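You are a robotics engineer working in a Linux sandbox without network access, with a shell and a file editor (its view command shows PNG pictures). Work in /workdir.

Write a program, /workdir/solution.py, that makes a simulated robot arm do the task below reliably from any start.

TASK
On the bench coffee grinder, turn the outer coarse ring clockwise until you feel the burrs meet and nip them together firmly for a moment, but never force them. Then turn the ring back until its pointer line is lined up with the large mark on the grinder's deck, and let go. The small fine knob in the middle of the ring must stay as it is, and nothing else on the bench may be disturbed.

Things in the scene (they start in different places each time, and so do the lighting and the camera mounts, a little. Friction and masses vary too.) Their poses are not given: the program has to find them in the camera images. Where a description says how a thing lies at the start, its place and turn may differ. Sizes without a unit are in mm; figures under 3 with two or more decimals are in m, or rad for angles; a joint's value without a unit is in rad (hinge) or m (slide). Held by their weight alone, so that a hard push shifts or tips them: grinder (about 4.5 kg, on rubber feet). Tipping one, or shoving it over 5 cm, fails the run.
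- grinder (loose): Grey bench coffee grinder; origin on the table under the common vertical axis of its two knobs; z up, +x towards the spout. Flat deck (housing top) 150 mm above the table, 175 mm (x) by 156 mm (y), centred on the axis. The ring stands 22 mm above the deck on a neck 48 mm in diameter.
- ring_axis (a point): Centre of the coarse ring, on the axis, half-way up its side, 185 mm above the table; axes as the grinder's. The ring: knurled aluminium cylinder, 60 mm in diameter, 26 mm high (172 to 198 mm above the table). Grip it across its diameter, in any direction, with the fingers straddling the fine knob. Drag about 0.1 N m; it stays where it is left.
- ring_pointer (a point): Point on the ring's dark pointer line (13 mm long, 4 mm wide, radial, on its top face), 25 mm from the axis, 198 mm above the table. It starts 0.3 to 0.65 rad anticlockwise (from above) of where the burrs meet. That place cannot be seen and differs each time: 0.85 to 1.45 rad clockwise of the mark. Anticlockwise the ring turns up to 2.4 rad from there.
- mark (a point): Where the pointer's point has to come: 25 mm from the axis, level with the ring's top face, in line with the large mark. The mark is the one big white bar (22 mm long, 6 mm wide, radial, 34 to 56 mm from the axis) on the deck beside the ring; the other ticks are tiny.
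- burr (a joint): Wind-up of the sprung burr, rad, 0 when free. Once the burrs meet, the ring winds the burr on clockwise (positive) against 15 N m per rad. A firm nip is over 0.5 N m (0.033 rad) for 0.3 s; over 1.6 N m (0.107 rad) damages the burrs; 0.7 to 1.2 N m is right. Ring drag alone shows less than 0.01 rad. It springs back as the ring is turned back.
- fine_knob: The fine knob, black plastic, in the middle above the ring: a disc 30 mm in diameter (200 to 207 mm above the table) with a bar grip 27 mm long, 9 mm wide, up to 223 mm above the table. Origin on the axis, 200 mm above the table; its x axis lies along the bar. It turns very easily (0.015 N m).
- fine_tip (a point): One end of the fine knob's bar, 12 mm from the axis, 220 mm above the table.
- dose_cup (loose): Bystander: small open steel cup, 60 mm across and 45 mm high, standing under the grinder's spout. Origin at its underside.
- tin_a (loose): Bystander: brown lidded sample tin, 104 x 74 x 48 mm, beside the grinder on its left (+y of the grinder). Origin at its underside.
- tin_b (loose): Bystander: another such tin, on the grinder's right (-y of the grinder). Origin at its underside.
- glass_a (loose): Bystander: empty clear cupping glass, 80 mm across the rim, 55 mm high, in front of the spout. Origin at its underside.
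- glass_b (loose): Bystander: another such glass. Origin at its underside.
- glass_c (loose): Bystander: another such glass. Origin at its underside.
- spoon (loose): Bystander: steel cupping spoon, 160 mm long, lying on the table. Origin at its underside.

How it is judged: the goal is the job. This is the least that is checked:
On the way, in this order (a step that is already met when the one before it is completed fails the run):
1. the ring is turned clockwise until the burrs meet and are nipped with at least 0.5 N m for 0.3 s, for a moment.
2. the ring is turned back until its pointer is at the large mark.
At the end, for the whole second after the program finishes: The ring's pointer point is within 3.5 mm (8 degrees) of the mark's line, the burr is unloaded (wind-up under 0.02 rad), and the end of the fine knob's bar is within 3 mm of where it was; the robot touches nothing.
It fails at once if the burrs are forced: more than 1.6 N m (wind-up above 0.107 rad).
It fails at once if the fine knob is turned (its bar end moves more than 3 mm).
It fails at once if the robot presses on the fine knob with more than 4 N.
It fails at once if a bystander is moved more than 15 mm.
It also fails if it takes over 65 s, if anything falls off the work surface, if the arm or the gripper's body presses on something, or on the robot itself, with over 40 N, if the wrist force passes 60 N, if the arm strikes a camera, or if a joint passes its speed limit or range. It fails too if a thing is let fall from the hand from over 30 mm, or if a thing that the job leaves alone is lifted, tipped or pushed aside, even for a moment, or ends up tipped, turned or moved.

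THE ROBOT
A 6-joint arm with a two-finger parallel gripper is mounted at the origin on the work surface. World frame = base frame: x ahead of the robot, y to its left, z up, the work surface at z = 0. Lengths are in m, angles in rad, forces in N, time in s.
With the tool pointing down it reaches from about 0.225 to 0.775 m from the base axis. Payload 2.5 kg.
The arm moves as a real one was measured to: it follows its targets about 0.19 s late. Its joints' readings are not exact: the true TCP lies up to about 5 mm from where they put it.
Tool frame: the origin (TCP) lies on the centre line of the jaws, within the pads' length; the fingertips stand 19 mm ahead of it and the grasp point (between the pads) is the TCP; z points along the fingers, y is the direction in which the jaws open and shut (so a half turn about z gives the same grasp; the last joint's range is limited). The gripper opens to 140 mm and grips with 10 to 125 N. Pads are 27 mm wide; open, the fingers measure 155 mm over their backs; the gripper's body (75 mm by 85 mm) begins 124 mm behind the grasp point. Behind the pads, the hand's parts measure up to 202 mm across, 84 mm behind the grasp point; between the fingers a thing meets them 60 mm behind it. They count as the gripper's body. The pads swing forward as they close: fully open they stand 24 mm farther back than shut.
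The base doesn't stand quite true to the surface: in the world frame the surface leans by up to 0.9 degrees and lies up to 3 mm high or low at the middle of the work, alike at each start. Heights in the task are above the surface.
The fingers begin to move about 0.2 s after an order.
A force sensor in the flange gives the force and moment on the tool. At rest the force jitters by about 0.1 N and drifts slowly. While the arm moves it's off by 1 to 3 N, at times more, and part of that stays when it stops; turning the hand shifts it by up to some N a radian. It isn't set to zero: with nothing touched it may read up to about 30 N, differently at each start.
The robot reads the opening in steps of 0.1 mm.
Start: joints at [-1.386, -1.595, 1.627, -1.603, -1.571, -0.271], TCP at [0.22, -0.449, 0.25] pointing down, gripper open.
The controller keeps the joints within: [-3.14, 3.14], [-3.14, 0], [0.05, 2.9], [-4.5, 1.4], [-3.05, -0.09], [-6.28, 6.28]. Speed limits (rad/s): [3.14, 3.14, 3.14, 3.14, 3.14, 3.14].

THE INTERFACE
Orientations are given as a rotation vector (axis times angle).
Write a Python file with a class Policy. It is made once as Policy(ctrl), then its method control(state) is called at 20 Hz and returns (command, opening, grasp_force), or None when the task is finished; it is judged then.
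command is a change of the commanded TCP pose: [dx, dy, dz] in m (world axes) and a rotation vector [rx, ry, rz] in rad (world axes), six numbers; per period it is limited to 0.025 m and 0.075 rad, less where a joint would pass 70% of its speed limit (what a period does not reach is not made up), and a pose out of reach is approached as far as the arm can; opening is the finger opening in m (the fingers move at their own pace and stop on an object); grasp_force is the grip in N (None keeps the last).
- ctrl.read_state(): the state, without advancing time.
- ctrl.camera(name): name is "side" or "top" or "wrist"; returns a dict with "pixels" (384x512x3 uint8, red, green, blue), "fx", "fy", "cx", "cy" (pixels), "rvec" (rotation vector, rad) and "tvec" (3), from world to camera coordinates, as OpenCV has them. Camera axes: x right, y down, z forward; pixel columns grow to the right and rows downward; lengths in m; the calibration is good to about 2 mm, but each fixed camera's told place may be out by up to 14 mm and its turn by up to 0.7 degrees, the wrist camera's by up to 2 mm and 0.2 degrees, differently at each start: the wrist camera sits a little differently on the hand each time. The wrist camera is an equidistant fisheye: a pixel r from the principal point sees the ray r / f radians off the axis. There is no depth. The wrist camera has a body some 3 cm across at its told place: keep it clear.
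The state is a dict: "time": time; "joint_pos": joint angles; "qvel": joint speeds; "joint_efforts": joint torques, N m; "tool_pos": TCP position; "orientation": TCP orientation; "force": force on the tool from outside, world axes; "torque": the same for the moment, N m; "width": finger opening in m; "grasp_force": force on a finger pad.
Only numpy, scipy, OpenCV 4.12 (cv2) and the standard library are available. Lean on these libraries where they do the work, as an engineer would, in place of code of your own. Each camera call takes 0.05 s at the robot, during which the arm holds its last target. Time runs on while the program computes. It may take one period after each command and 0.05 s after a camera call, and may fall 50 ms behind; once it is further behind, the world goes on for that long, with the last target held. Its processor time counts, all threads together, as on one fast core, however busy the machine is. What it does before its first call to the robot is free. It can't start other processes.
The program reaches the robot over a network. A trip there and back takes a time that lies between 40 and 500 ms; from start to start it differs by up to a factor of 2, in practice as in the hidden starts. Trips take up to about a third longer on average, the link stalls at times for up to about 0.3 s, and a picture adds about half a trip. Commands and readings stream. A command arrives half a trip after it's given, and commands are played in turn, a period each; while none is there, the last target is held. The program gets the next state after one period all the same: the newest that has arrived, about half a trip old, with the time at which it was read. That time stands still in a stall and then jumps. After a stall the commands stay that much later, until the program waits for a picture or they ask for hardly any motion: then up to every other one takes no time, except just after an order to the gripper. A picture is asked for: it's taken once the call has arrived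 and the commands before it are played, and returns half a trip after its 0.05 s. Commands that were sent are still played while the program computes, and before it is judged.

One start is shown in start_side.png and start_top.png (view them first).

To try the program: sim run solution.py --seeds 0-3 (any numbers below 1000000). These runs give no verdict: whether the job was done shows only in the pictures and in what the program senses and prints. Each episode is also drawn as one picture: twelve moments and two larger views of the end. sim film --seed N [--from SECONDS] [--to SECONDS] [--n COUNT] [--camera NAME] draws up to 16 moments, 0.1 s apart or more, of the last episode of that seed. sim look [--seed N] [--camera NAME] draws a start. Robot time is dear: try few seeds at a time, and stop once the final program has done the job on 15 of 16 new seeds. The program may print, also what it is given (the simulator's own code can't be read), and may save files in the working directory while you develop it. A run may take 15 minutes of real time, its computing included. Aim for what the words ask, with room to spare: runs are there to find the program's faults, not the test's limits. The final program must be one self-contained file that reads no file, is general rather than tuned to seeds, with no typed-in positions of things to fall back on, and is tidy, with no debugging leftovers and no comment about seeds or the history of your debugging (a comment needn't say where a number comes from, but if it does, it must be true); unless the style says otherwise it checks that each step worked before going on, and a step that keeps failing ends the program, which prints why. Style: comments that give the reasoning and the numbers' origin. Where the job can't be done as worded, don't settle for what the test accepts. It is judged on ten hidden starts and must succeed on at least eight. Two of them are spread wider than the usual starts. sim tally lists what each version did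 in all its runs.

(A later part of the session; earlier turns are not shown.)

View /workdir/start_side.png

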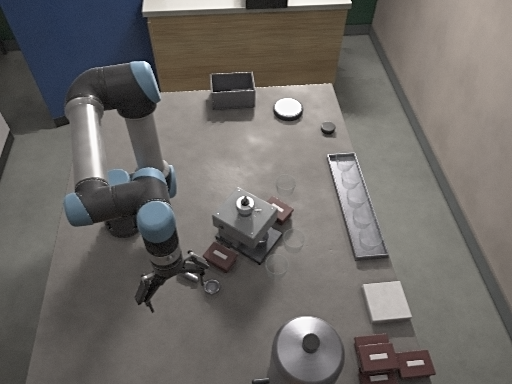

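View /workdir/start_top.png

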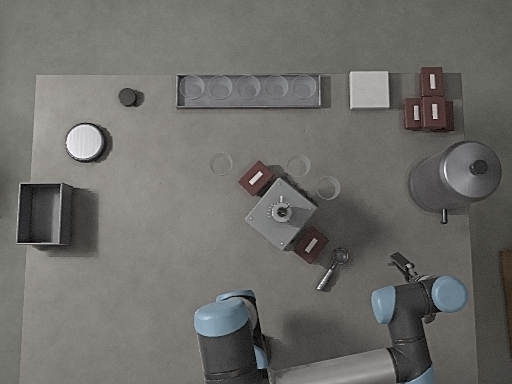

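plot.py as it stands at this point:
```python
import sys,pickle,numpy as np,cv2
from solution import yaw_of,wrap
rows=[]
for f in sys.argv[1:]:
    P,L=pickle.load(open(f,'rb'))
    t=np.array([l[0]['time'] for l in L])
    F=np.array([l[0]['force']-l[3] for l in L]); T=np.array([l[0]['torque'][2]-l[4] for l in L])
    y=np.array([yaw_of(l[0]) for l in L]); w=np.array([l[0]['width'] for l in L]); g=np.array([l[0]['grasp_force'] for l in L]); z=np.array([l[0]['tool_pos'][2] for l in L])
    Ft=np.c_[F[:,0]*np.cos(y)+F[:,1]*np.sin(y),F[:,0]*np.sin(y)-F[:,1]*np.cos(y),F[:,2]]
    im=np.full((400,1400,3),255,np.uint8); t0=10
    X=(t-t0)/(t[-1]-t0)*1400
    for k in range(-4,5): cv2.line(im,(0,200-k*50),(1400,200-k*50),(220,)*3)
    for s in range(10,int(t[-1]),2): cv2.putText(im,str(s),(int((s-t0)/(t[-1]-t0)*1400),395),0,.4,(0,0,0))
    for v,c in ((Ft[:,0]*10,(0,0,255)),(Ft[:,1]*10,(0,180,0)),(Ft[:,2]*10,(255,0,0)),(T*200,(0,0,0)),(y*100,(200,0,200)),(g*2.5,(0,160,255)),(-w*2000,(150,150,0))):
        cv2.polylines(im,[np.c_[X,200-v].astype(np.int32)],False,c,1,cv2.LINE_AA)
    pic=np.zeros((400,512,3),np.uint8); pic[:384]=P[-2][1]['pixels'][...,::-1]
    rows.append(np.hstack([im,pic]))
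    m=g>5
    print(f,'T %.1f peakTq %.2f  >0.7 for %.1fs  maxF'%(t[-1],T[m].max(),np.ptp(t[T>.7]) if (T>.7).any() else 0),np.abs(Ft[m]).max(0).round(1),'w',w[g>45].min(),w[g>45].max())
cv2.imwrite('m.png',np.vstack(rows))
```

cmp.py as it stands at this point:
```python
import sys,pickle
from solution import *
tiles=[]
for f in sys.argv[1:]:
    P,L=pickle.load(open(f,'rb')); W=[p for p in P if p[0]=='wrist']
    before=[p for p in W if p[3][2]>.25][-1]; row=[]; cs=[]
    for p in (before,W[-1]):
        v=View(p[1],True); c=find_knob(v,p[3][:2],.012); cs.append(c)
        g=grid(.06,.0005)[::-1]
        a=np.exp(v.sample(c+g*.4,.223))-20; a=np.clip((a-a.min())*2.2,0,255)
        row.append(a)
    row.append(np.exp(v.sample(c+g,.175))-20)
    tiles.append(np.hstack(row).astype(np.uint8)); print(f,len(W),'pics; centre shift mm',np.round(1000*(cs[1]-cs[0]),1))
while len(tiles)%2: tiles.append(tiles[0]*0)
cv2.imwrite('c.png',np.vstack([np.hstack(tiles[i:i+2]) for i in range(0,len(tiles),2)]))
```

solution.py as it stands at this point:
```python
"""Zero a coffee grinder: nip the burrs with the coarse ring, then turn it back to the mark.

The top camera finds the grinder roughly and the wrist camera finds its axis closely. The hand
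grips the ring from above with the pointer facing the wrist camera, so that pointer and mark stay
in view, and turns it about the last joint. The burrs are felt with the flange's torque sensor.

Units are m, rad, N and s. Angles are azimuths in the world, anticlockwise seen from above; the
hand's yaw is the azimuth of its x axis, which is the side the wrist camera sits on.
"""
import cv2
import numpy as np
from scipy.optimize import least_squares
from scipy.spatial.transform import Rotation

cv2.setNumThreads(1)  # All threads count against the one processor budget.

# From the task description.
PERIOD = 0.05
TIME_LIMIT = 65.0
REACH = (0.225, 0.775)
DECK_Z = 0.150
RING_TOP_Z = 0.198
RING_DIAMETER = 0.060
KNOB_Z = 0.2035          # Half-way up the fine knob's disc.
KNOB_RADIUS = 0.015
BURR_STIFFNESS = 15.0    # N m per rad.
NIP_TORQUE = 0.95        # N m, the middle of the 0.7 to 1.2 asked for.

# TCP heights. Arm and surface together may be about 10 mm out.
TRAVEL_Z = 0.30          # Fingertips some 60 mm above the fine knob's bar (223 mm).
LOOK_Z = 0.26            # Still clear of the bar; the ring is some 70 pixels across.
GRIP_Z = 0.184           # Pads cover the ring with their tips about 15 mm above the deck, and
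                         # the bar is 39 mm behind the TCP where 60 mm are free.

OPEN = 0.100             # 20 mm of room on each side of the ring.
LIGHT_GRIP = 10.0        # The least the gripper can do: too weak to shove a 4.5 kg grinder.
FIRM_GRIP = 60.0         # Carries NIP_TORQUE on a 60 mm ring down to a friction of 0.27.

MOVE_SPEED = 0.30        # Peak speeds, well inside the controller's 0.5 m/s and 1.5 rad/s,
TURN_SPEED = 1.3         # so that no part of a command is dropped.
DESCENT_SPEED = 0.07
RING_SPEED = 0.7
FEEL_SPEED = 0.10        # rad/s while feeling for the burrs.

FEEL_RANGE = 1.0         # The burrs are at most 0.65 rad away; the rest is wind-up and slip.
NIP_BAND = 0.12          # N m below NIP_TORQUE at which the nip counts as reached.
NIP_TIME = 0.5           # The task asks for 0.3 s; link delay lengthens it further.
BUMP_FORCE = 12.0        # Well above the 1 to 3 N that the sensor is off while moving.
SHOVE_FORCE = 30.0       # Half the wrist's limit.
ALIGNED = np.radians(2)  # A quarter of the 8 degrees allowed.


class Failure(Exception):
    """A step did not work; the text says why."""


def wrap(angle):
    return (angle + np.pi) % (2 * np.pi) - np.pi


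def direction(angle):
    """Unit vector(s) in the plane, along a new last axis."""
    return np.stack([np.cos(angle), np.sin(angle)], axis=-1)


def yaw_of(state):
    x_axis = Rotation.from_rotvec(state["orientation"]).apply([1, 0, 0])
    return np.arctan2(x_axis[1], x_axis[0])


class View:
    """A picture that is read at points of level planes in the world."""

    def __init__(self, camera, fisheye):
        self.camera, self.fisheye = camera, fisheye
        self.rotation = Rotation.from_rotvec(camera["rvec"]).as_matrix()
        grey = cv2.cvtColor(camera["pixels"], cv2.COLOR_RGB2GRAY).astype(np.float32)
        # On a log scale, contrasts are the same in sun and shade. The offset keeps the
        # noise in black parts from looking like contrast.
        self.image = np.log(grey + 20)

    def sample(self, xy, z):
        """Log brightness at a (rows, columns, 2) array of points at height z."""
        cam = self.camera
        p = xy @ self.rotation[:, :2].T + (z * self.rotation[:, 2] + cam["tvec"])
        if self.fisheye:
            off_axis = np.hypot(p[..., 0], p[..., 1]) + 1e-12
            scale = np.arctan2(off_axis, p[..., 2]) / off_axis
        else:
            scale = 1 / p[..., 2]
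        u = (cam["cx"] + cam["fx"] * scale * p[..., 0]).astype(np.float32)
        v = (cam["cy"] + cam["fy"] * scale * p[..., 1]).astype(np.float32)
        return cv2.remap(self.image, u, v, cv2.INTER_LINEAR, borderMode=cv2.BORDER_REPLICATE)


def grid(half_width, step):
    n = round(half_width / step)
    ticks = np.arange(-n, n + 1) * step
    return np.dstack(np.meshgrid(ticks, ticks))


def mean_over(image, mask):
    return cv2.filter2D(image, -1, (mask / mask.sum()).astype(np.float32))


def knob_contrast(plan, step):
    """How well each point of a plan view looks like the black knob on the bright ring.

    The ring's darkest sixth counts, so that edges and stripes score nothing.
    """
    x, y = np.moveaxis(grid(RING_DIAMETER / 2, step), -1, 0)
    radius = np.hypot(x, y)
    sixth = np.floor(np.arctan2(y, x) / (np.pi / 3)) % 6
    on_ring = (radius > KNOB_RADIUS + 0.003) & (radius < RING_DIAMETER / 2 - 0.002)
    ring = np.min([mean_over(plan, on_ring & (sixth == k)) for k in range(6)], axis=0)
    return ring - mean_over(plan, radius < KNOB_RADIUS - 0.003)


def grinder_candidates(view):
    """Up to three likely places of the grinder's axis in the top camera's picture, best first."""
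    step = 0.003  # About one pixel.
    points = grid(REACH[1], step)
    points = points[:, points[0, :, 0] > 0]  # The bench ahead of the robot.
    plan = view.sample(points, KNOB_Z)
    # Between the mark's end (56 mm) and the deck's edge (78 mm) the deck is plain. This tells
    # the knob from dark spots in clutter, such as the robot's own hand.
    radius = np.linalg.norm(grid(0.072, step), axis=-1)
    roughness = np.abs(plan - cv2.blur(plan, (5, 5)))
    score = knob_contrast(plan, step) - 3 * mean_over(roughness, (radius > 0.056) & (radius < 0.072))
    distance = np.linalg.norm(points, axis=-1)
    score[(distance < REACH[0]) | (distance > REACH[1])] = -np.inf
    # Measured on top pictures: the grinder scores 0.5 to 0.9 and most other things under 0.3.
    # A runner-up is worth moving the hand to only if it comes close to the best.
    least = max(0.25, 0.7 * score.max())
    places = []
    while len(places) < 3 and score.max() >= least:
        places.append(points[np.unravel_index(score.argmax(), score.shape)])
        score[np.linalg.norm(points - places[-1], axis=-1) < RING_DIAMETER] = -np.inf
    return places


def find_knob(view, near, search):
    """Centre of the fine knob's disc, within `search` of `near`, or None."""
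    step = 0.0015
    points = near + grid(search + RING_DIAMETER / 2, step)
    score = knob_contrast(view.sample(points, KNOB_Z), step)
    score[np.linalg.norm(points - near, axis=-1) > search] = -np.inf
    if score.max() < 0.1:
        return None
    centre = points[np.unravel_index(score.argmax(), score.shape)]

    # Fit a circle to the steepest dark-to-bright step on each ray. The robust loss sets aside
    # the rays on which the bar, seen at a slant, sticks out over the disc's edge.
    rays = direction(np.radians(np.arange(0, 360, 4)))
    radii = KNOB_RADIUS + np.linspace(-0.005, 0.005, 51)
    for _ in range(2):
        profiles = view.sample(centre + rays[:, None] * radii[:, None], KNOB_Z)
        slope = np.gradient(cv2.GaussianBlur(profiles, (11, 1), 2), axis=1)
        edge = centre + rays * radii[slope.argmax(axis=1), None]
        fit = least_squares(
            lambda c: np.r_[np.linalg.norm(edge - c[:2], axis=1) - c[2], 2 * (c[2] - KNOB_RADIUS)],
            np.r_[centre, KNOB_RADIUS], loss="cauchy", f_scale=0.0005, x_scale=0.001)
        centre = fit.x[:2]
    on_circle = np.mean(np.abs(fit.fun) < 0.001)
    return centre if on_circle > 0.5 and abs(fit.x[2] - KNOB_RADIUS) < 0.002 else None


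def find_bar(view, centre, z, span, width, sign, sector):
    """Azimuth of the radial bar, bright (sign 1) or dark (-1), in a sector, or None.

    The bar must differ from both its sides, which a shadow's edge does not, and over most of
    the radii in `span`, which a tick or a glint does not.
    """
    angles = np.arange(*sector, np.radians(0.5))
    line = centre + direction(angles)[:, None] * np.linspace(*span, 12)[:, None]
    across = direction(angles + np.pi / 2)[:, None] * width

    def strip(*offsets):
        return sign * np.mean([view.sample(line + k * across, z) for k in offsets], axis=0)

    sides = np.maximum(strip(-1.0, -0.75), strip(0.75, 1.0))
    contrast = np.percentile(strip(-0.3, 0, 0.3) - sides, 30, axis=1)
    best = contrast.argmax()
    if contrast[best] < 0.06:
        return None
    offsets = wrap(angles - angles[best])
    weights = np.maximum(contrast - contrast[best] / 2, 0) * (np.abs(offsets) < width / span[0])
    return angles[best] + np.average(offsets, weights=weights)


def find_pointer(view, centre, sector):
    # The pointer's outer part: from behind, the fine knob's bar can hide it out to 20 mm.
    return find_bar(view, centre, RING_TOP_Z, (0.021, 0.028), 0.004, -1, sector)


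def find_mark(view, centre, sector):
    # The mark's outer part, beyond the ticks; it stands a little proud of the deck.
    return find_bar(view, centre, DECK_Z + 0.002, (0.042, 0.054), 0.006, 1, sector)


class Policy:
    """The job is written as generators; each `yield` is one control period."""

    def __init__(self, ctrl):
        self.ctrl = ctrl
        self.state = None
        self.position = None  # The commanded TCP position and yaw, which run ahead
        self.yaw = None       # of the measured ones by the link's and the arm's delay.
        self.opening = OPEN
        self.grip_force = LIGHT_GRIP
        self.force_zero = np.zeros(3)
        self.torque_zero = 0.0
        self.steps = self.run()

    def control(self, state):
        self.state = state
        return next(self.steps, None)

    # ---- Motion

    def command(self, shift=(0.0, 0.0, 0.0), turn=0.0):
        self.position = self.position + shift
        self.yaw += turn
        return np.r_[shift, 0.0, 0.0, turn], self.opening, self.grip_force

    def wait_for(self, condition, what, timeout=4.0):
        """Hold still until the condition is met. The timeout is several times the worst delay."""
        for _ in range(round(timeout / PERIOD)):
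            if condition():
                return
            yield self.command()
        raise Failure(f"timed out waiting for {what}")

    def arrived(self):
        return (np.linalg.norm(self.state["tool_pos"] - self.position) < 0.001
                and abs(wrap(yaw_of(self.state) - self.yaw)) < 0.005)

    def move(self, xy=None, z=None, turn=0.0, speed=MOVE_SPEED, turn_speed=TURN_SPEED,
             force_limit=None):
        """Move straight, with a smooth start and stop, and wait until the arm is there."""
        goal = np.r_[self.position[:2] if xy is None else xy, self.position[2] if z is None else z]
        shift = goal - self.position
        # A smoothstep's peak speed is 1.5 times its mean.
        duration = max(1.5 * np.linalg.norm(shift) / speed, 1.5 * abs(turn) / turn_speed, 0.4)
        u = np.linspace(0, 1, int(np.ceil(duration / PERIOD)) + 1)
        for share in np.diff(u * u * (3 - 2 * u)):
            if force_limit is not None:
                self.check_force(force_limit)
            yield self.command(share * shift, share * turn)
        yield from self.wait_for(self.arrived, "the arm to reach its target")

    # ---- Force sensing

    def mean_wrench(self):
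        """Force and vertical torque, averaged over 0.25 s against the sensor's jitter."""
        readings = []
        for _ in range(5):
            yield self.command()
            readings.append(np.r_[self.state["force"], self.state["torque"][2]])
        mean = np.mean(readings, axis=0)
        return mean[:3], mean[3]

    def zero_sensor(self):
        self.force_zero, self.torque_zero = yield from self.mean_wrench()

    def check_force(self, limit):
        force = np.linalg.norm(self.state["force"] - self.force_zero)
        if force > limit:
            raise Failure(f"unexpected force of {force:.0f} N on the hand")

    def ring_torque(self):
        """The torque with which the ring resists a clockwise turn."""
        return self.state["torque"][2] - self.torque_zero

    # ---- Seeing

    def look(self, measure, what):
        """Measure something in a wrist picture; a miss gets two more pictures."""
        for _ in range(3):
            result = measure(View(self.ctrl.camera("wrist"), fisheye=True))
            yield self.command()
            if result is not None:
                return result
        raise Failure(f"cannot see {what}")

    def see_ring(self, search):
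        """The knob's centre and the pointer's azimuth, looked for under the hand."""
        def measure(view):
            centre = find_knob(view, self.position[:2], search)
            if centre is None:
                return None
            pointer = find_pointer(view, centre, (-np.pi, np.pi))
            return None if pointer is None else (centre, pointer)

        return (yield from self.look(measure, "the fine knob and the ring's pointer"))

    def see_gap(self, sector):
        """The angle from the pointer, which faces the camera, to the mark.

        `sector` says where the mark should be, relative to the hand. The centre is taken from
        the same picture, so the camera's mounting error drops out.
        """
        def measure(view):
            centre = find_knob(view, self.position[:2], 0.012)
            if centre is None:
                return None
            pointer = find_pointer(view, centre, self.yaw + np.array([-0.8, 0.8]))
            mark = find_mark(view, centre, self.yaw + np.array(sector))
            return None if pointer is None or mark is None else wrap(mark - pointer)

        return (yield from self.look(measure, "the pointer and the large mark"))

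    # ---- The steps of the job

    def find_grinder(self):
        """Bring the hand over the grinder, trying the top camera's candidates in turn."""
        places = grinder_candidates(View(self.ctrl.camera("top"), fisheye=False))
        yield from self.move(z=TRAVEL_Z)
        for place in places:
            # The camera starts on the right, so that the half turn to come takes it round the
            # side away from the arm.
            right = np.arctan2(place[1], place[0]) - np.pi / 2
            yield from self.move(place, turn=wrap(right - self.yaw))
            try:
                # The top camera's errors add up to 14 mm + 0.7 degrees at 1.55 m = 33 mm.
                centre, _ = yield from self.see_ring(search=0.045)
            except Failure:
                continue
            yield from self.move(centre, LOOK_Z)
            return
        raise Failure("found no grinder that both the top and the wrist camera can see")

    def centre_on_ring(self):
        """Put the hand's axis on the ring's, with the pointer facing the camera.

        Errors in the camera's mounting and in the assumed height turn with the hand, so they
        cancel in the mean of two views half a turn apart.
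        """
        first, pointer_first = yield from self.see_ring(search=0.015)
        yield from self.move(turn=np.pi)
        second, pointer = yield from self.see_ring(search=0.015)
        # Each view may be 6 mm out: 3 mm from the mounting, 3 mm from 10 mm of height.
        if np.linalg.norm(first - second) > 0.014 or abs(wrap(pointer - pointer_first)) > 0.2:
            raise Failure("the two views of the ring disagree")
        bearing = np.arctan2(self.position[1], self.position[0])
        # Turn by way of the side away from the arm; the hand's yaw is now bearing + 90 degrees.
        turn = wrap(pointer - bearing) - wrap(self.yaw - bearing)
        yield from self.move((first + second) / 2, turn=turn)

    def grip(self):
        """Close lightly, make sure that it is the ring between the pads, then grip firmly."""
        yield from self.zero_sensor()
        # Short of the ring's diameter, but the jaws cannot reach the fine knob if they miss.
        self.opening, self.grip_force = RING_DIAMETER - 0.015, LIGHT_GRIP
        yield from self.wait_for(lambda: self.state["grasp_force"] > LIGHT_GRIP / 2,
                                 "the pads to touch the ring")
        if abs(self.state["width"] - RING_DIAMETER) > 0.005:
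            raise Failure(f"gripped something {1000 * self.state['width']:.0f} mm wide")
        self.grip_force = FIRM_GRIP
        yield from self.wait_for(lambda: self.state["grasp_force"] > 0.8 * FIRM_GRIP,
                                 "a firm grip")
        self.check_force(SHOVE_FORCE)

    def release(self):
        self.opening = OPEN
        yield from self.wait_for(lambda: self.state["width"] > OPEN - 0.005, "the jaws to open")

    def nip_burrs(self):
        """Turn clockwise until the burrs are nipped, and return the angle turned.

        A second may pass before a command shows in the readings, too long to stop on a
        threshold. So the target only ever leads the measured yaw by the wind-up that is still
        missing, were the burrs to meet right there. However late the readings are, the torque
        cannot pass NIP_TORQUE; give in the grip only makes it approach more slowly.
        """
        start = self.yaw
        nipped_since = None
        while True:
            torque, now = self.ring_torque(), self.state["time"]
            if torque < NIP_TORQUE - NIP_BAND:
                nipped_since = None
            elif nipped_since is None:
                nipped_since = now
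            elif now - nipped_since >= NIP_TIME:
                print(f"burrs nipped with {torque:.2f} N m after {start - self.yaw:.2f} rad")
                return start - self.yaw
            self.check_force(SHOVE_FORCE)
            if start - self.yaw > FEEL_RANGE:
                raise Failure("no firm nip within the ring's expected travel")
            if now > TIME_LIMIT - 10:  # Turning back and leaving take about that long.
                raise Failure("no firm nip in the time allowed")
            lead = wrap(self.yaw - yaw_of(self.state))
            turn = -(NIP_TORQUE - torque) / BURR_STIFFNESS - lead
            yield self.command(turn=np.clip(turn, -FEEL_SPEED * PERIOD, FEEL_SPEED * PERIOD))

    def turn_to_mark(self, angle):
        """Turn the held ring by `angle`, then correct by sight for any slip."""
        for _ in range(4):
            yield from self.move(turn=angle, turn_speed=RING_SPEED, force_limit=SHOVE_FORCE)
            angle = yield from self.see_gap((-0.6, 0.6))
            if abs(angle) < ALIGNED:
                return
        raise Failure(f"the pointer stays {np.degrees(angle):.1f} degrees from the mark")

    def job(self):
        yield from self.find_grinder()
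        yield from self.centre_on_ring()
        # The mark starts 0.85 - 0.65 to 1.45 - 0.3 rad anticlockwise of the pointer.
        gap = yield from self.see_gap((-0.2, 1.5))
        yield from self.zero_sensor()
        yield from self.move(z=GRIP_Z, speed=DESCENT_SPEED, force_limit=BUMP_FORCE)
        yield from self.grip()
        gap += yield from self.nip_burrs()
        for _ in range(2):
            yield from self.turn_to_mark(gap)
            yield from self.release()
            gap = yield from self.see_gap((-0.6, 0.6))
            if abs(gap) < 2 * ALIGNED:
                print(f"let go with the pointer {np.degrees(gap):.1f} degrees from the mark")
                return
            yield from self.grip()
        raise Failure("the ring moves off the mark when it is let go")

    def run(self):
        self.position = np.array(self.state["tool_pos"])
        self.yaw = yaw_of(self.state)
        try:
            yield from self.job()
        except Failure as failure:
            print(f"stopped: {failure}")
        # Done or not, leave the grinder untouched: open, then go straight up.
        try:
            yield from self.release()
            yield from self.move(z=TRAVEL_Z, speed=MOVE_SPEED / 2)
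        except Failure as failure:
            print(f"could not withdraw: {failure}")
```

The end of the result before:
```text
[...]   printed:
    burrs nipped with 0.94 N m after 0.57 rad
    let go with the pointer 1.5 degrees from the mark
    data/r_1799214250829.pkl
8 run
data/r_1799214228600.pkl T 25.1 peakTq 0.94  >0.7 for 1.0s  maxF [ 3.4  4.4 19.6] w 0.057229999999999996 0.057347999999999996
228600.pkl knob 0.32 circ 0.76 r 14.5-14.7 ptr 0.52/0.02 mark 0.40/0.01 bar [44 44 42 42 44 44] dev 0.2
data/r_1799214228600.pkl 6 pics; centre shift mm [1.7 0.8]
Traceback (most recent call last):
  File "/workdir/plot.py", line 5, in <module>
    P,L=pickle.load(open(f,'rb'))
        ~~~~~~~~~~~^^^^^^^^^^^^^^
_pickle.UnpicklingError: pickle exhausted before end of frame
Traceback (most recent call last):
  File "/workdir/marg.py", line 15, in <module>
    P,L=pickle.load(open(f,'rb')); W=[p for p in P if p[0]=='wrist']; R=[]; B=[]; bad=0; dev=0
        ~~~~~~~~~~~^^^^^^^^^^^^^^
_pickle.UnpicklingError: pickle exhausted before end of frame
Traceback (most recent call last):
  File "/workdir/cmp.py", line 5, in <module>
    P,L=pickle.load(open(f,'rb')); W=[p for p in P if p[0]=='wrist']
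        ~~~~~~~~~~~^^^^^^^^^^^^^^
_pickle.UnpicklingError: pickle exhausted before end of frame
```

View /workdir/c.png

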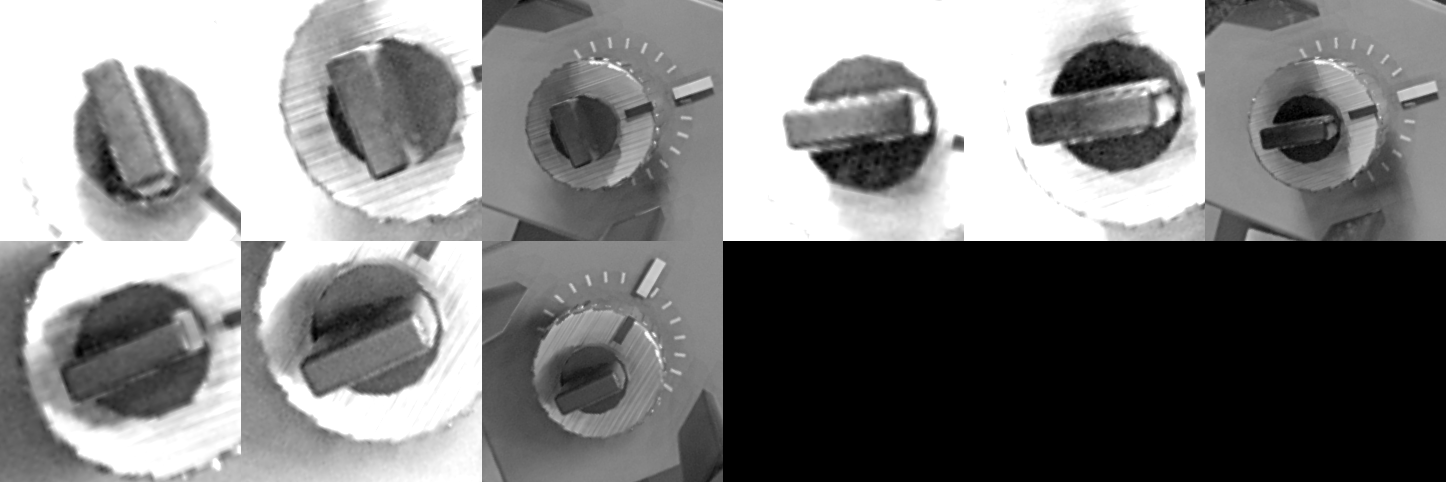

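```bash
cd /workdir; rm data/r_1799214229884.pkl; sed -i "s/(_t.time()\*1000)/(abs(s.log[0][0]['force'][0])*1e8)/" wrap.txt; python3 plot.py data/r_*; python3 marg.py data/r_*; python3 cmp.py data/r_*
python3 - <<'E'
import pickle,glob,numpy as np
for f in glob.glob('data/r_*'):
    P,L=pickle.load(open(f,'rb')); i=[k for k,l in enumerate(L) if l[0]['grasp_force']>5][0]
    print([ (round(l[0]['width']*1e3,1),round(l[0]['grasp_force']),round(float(np.linalg.norm(l[0]['force']-l[3])),1)) for l in L[i-1:i+7]])
E
```

View /workdir/c.png

```text
data/r_1799214228600.pkl T 25.1 peakTq 0.94  >0.7 for 1.0s  maxF [ 3.4  4.4 19.6] w 0.057229999999999996 0.057347999999999996
data/r_1799214230593.pkl T 27.2 peakTq 0.94  >0.7 for 1.1s  maxF [ 3.7  3.6 13.9] w 0.057347999999999996 0.057347999999999996
data/r_1799214248169.pkl T 23.4 peakTq 0.94  >0.7 for 1.0s  maxF [3.1 2.8 7.8] w 0.057229999999999996 0.057229999999999996
data/r_1799214249700.pkl T 27.2 peakTq 0.94  >0.7 for 1.0s  maxF [ 4.6 11.2  7.3] w 0.057347999999999996 0.057347999999999996
data/r_1799214250829.pkl T 26.5 peakTq 0.95  >0.7 for 1.1s  maxF [ 3.4  4.  18.5] w 0.057229999999999996 0.057229999999999996
data/r_1799214251211.pkl T 27.3 peakTq 0.95  >0.7 for 0.9s  maxF [2.9 2.7 8. ] w 0.057347999999999996 0.057347999999999996
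228600.pkl knob 0.32 circ 0.76 r 14.5-14.7 ptr 0.52/0.02 mark 0.40/0.01 bar [44 44 42 42 44 44] dev 0.2
230593.pkl knob 0.52 circ 0.77 r 14.3-14.6 ptr 0.69/0.06 mark 0.40/0.01 bar [172 172 172 164 172 174] dev 0.4
248169.pkl knob 0.27 circ 0.77 r 14.6-14.7 ptr 0.49/0.03 mark 0.34/0.01 bar [178 178 178 180 162   2] dev 0.2
249700.pkl knob 0.46 circ 0.89 r 14.7-15.0 ptr 0.63/0.04 mark 0.38/0.01 bar [42 44 41 44 43 42] dev 0.2
250829.pkl knob 0.50 circ 0.70 r 14.4-14.6 ptr 0.55/0.01 mark 0.40/0.00 bar [114 115 116 107 132 132] dev 0.1
251211.pkl knob 0.33 circ 0.80 r 14.6-15.1 ptr 0.63/0.03 mark 0.37/0.00 bar [145 154 154 150 156 156] dev 0.2
data/r_1799214228600.pkl 6 pics; centre shift mm [1.7 0.8]
data/r_1799214230593.pkl 6 pics; centre shift mm [0.3 1.4]
data/r_1799214248169.pkl 6 pics; centre shift mm [0.1 0.1]
data/r_1799214249700.pkl 6 pics; centre shift mm [0.  0.2]
data/r_1799214250829.pkl 6 pics; centre shift mm [0.4 0.6]
data/r_1799214251211.pkl 6 pics; centre shift mm [1.6 0.8]
[(61.0, 0, 0.1), (59.4, 12, 3.2), (59.4, 12, 3.2), (57.3, 62, 14.2), (57.3, 62, 7.9), (57.3, 62, 8.1), (57.3, 62, 7.9), (57.3, 62, 7.7)]
[(65.1, 0, 0.2), (59.4, 13, 1.9), (59.4, 13, 2.0), (59.4, 13, 1.7), (57.2, 62, 6.2), (57.2, 62, 6.7), (57.2, 62, 6.2), (57.2, 62, 6.4)]
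[(63.1, 0, 0.3), (59.4, 13, 3.0), (59.4, 13, 3.1), (57.3, 63, 19.9), (57.2, 62, 8.5), (57.2, 62, 8.5), (57.2, 62, 8.5), (57.2, 62, 8.3)]
[(71.4, 0, 0.1), (59.4, 11, 13.4), (59.4, 12, 2.6), (57.3, 62, 8.6), (57.3, 62, 7.1), (57.3, 62, 6.9), (57.3, 62, 7.5), (57.3, 62, 7.0)]
[(69.4, 0, 0.3), (59.4, 13, 4.7), (59.4, 12, 3.1), (57.3, 62, 8.0), (57.3, 62, 8.1), (57.3, 62, 7.7), (57.3, 62, 8.0), (57.3, 62, 8.0)]
[(63.1, 0, 0.3), (59.4, 13, 2.6), (59.4, 13, 2.7), (57.2, 63, 18.9), (57.2, 62, 7.8), (57.2, 62, 7.5), (57.2, 62, 7.8), (57.2, 62, 7.7)]
```

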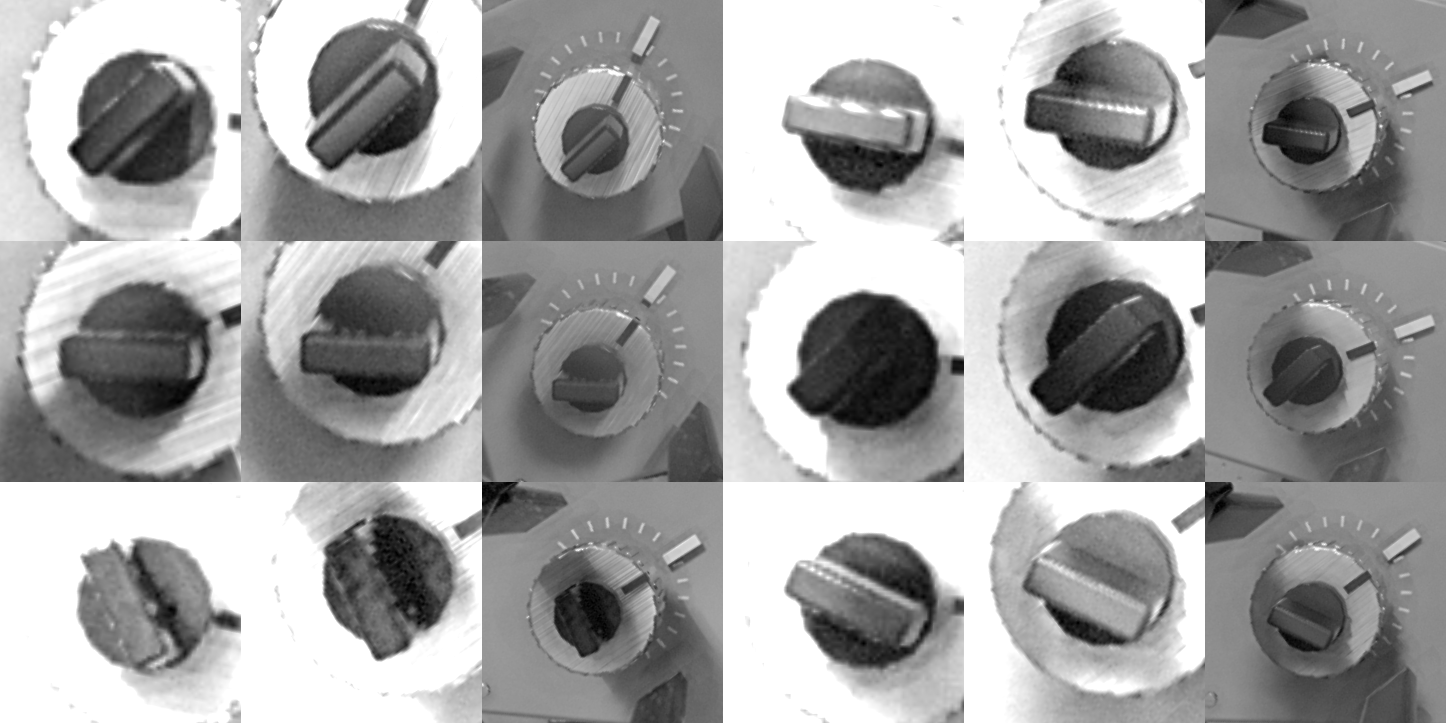

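```bash
cd /workdir; python3 - <<'E'
s=open('solution.py').read()
s=s.replace('''                                 "a firm grip")
''','''                                 "a firm grip")
        # Tightening jolts the sensor (up to 20 N measured) for a period; let that pass.
        settled = self.state["time"] + 0.2
        yield from self.wait_for(lambda: self.state["time"] > settled, "fresh readings")
''')
open('solution.py','w').write(s)
E
sim run solution.py --seeds 200-207 | grep -v printed:
```

```text
seed 200: ran (28.11 s)
  peaks (forces smoothed over 0.04 s; joint_speed as a share of its limit): {'wrist_N': 7.07, 'joint_speed': 0.41}
    burrs nipped with 0.92 N m after 0.45 rad
    let go with the pointer 0.9 degrees from the mark
seed 201: ran (26.47 s)
  peaks (forces smoothed over 0.04 s; joint_speed as a share of its limit): {'wrist_N': 7.8, 'joint_speed': 0.41}
    burrs nipped with 0.93 N m after 0.37 rad
    let go with the pointer 1.3 degrees from the mark
seed 202: ran (27.06 s)
  peaks (forces smoothed over 0.04 s; joint_speed as a share of its limit): {'wrist_N': 9.08, 'joint_speed': 0.41}
    burrs nipped with 0.93 N m after 0.51 rad
    let go with the pointer 0.4 degrees from the mark
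seed 203: ran (29.26 s)
  peaks (forces smoothed over 0.04 s; joint_speed as a share of its limit): {'wrist_N': 7.89, 'joint_speed': 0.41}
    burrs nipped with 0.93 N m after 0.54 rad
    let go with the pointer 0.9 degrees from the mark
seed 204: ran (29.72 s)
  peaks (forces smoothed over 0.04 s; joint_speed as a share of its limit): {'wrist_N': 7.31, 'joint_speed': 0.41}
    burrs nipped with 0.92 N m after 0.63 rad
    let go with the pointer 1.1 degrees from the mark
seed 205: ran (27.59 s)
  peaks (forces smoothed over 0.04 s; joint_speed as a share of its limit): {'wrist_N': 7.48, 'joint_speed': 0.41}
    burrs nipped with 0.92 N m after 0.38 rad
    let go with the pointer 1.2 degrees from the mark
seed 206: ran (27.32 s)
  peaks (forces smoothed over 0.04 s; joint_speed as a share of its limit): {'wrist_N': 8.08, 'joint_speed': 0.41}
    burrs nipped with 0.93 N m after 0.53 rad
    let go with the pointer 1.1 degrees from the mark
seed 207: ran (28.44 s)
  peaks (forces smoothed over 0.04 s; joint_speed as a share of its limit): {'wrist_N': 6.76, 'joint_speed': 0.41}
    burrs nipped with 0.93 N m after 0.39 rad
    let go with the pointer 1.7 degrees from the mark
seed 200 drawn, picture: /workdir/pics/film_24_200.png
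seed 201 drawn, picture: /workdir/pics/film_24_201.png
seed 202 drawn, picture: /workdir/pics/film_24_202.png
seed 203 drawn, picture: /workdir/pics/film_24_203.png
seed 204 drawn, picture: /workdir/pics/film_24_204.png
seed 205 drawn, picture: /workdir/pics/film_24_205.png
seed 206 drawn, picture: /workdir/pics/film_24_206.png
seed 207 drawn, picture: /workdir/pics/film_24_207.png
8 run
```

```bash
cd /workdir; sim run solution.py --seeds 208-215 | grep -v -e printed: -e drawn; sim tally; python3 - <<'E'
import cv2,glob,numpy as np
fs=sorted(glob.glob('pics/film_*_2[01][0-9].png'),key=lambda f:f[-7:]); print(len(fs))
t=[cv2.resize(cv2.imread(f)[745:1005,150:470],None,fx=1.5,fy=1.5,interpolation=cv2.INTER_CUBIC) for f in fs]
cv2.imwrite('m.png',np.vstack([np.hstack(t[i:i+4]) for i in range(0,16,4)]))
t=[np.hstack([cv2.imread(f)[50:190,90:240],cv2.imread(f)[500:640,990:1140]]) for f in fs]
cv2.imwrite('c.png',cv2.resize(np.vstack([np.hstack(t[i:i+4]) for i in range(0,16,4)]),None,fx=1.6,fy=1.6,interpolation=cv2.INTER_CUBIC))
E
```

View /workdir/m.png

View /workdir/c.png

```text
seed 208: ran (27.85 s)
  peaks (forces smoothed over 0.04 s; joint_speed as a share of its limit): {'wrist_N': 7.95, 'joint_speed': 0.41}
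    burrs nipped with 0.93 N m after 0.59 rad
    stopped: cannot see the pointer and the large mark
seed 209: ran (29.69 s)
  peaks (forces smoothed over 0.04 s; joint_speed as a share of its limit): {'wrist_N': 7.44, 'joint_speed': 0.41}
    burrs nipped with 0.94 N m after 0.63 rad
    let go with the pointer 0.7 degrees from the mark
seed 210: ran (25.83 s)
  peaks (forces smoothed over 0.04 s; joint_speed as a share of its limit): {'wrist_N': 8.31, 'joint_speed': 0.41}
    burrs nipped with 0.92 N m after 0.40 rad
    let go with the pointer 1.4 degrees from the mark
seed 211: ran (29.3 s)
  peaks (forces smoothed over 0.04 s; joint_speed as a share of its limit): {'wrist_N': 7.9, 'joint_speed': 0.41}
    burrs nipped with 0.94 N m after 0.70 rad
    let go with the pointer 0.5 degrees from the mark
seed 212: ran (29.52 s)
  peaks (forces smoothed over 0.04 s; joint_speed as a share of its limit): {'wrist_N': 8.0, 'joint_speed': 0.41}
    burrs nipped with 0.95 N m after 0.62 rad
    let go with the pointer 0.4 degrees from the mark
seed 213: ran (28.13 s)
  peaks (forces smoothed over 0.04 s; joint_speed as a share of its limit): {'wrist_N': 7.24, 'joint_speed': 0.41}
    burrs nipped with 0.93 N m after 0.45 rad
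    let go with the pointer 0.1 degrees from the mark
seed 214: ran (29.91 s)
  peaks (forces smoothed over 0.04 s; joint_speed as a share of its limit): {'wrist_N': 9.23, 'joint_speed': 0.41}
    burrs nipped with 0.93 N m after 0.70 rad
    let go with the pointer 0.3 degrees from the mark
seed 215: ran (27.43 s)
  peaks (forces smoothed over 0.04 s; joint_speed as a share of its limit): {'wrist_N': 10.32, 'joint_speed': 0.41}
    burrs nipped with 0.93 N m after 0.61 rad
    let go with the pointer 0.5 degrees from the mark
8 run
version 1, probe0.py: 2 runs, on seeds 0-1; peak wrist force 0 N, highest fall 0 mm, largest shift of a thing to be left alone 0 mm
version 2, probe1.py: 3 runs, on seeds 0-2; peak wrist force 0 N, highest fall 0 mm, largest shift of a thing to be left alone 0 mm
version 3, dev.py: 3 runs, on seeds 0-2; peak wrist force 8 N, highest fall 0 mm, largest shift of a thing to be left alone 0 mm
version 4, dev.py: 8 runs, on seeds 100-107; peak wrist force 9 N, highest fall 0 mm, largest shift of a thing to be left alone 0 mm
version 5, solution.py as it stands: 16 runs, on seeds 200-215; peak wrist force 10 N, highest fall 0 mm, largest shift of a thing to be left alone 0 mm
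16
```

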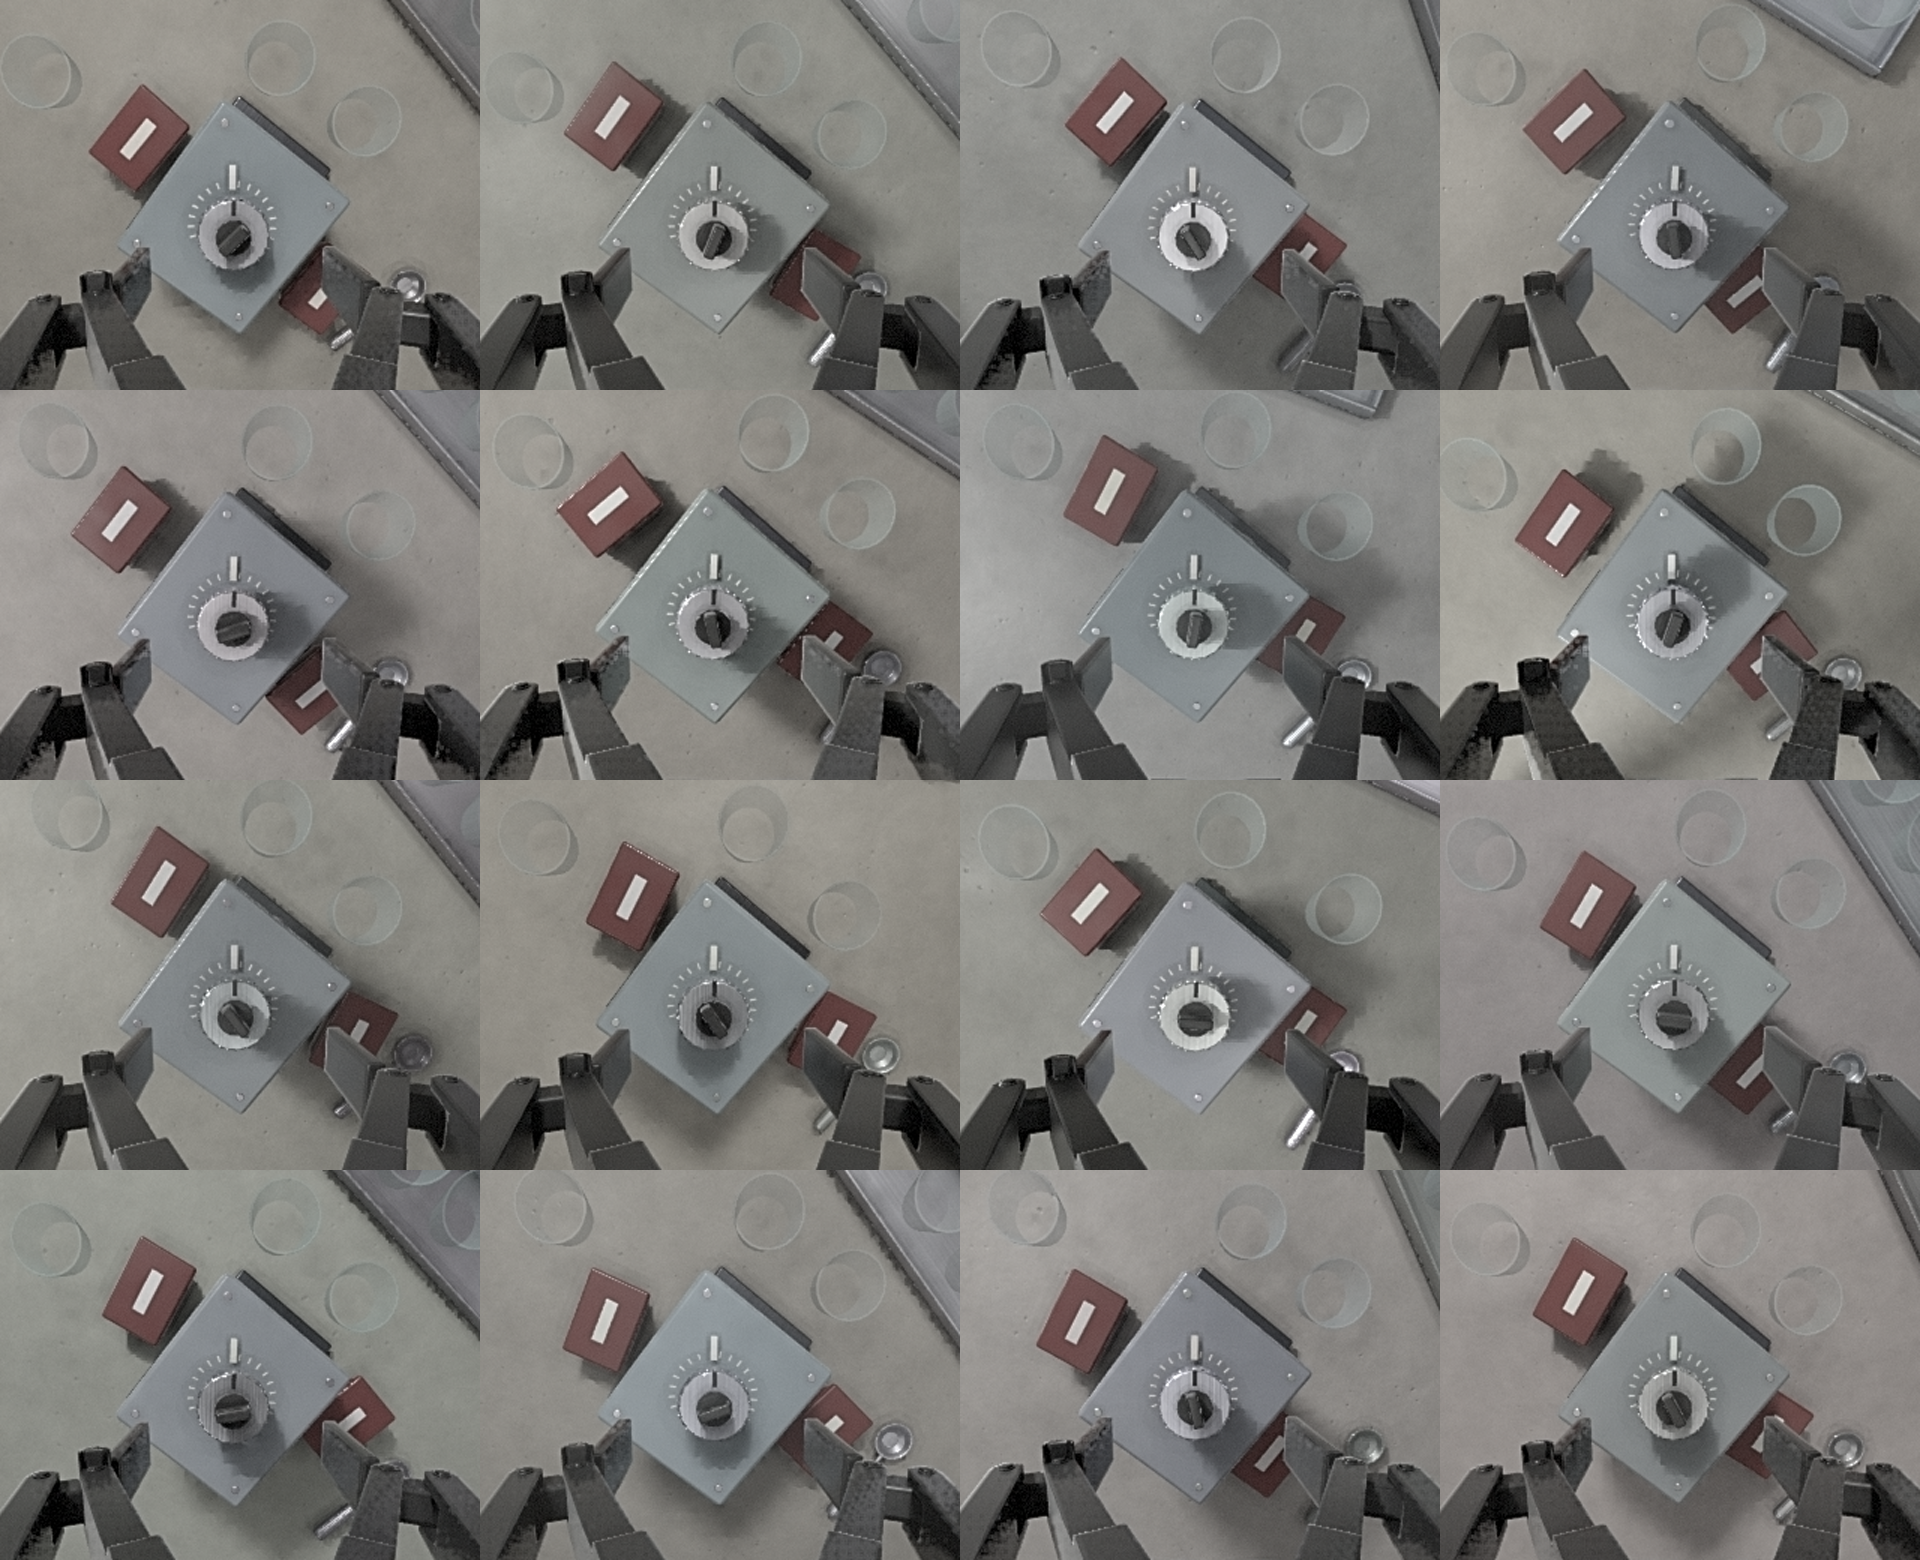

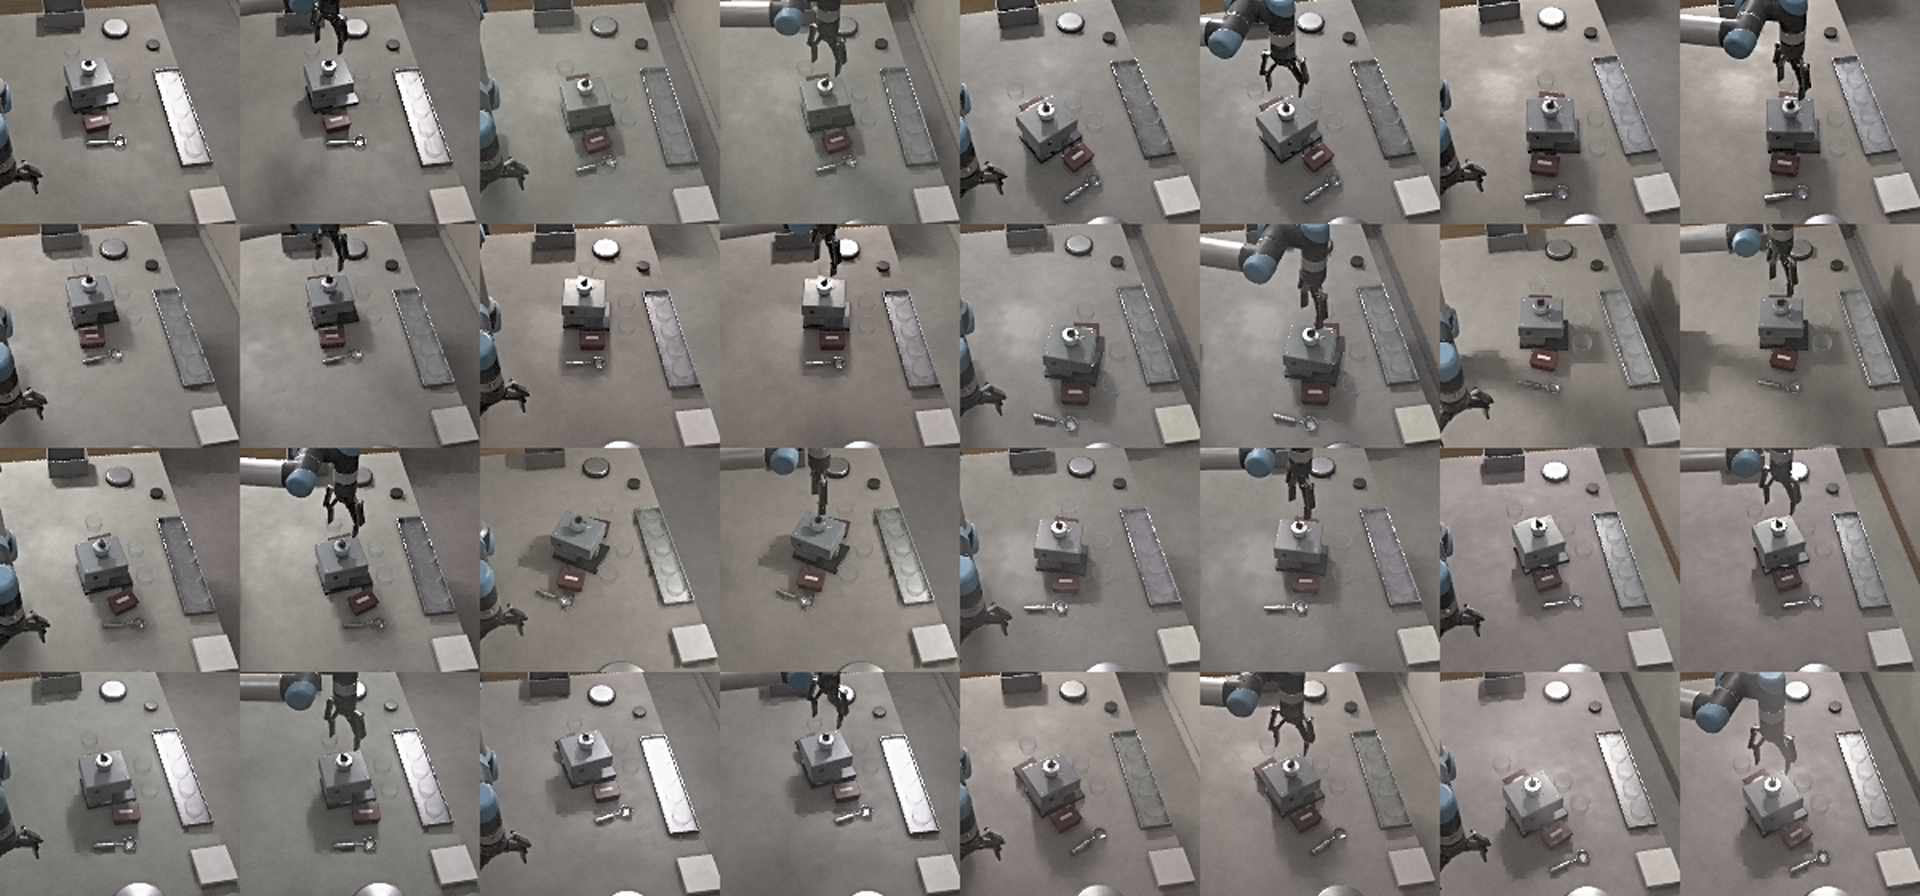

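```bash
cd /workdir; mv data/r_* old; cat solution.py wrap.txt > dev.py; sim run dev.py --seeds 208 | grep -v drawn; python3 marg.py data/r_*; python3 - <<'E'
import pickle,glob
from solution import *
P,L=pickle.load(open(glob.glob('data/r_*')[0],'rb'))
t=[np.exp(View(p[1],True).sample(p[3][:2]+grid(.06,.00025)[::-1],KNOB_Z))-20 for p in P[3:7]]
cv2.imwrite('m.png',np.hstack(t).astype(np.uint8))
E
```

View /workdir/m.png

```text
seed 208: ran (27.85 s)
  peaks (forces smoothed over 0.04 s; joint_speed as a share of its limit): {'wrist_N': 7.95, 'joint_speed': 0.41}
  printed:
    burrs nipped with 0.93 N m after 0.59 rad
    stopped: cannot see the pointer and the large mark
    data/r_557550512.pkl
1 run
MISS 4 {'knob': np.float32(0.43977213), 'circ': np.float64(0.2967032967032967), 'r': np.float64(15.53397810500774)}
MISS 5 {'knob': np.float32(0.4354248), 'circ': np.float64(0.34065934065934067), 'r': np.float64(14.838946679416763)}
MISS 6 {'knob': np.float32(0.44116306), 'circ': np.float64(0.37362637362637363), 'r': np.float64(14.03496786217176)}
550512.pkl knob 0.42 circ 0.30 r 14.0-15.5 ptr 0.44/0.02 mark 0.44/0.01 bar [83 73 83 82] dev 0.2
```

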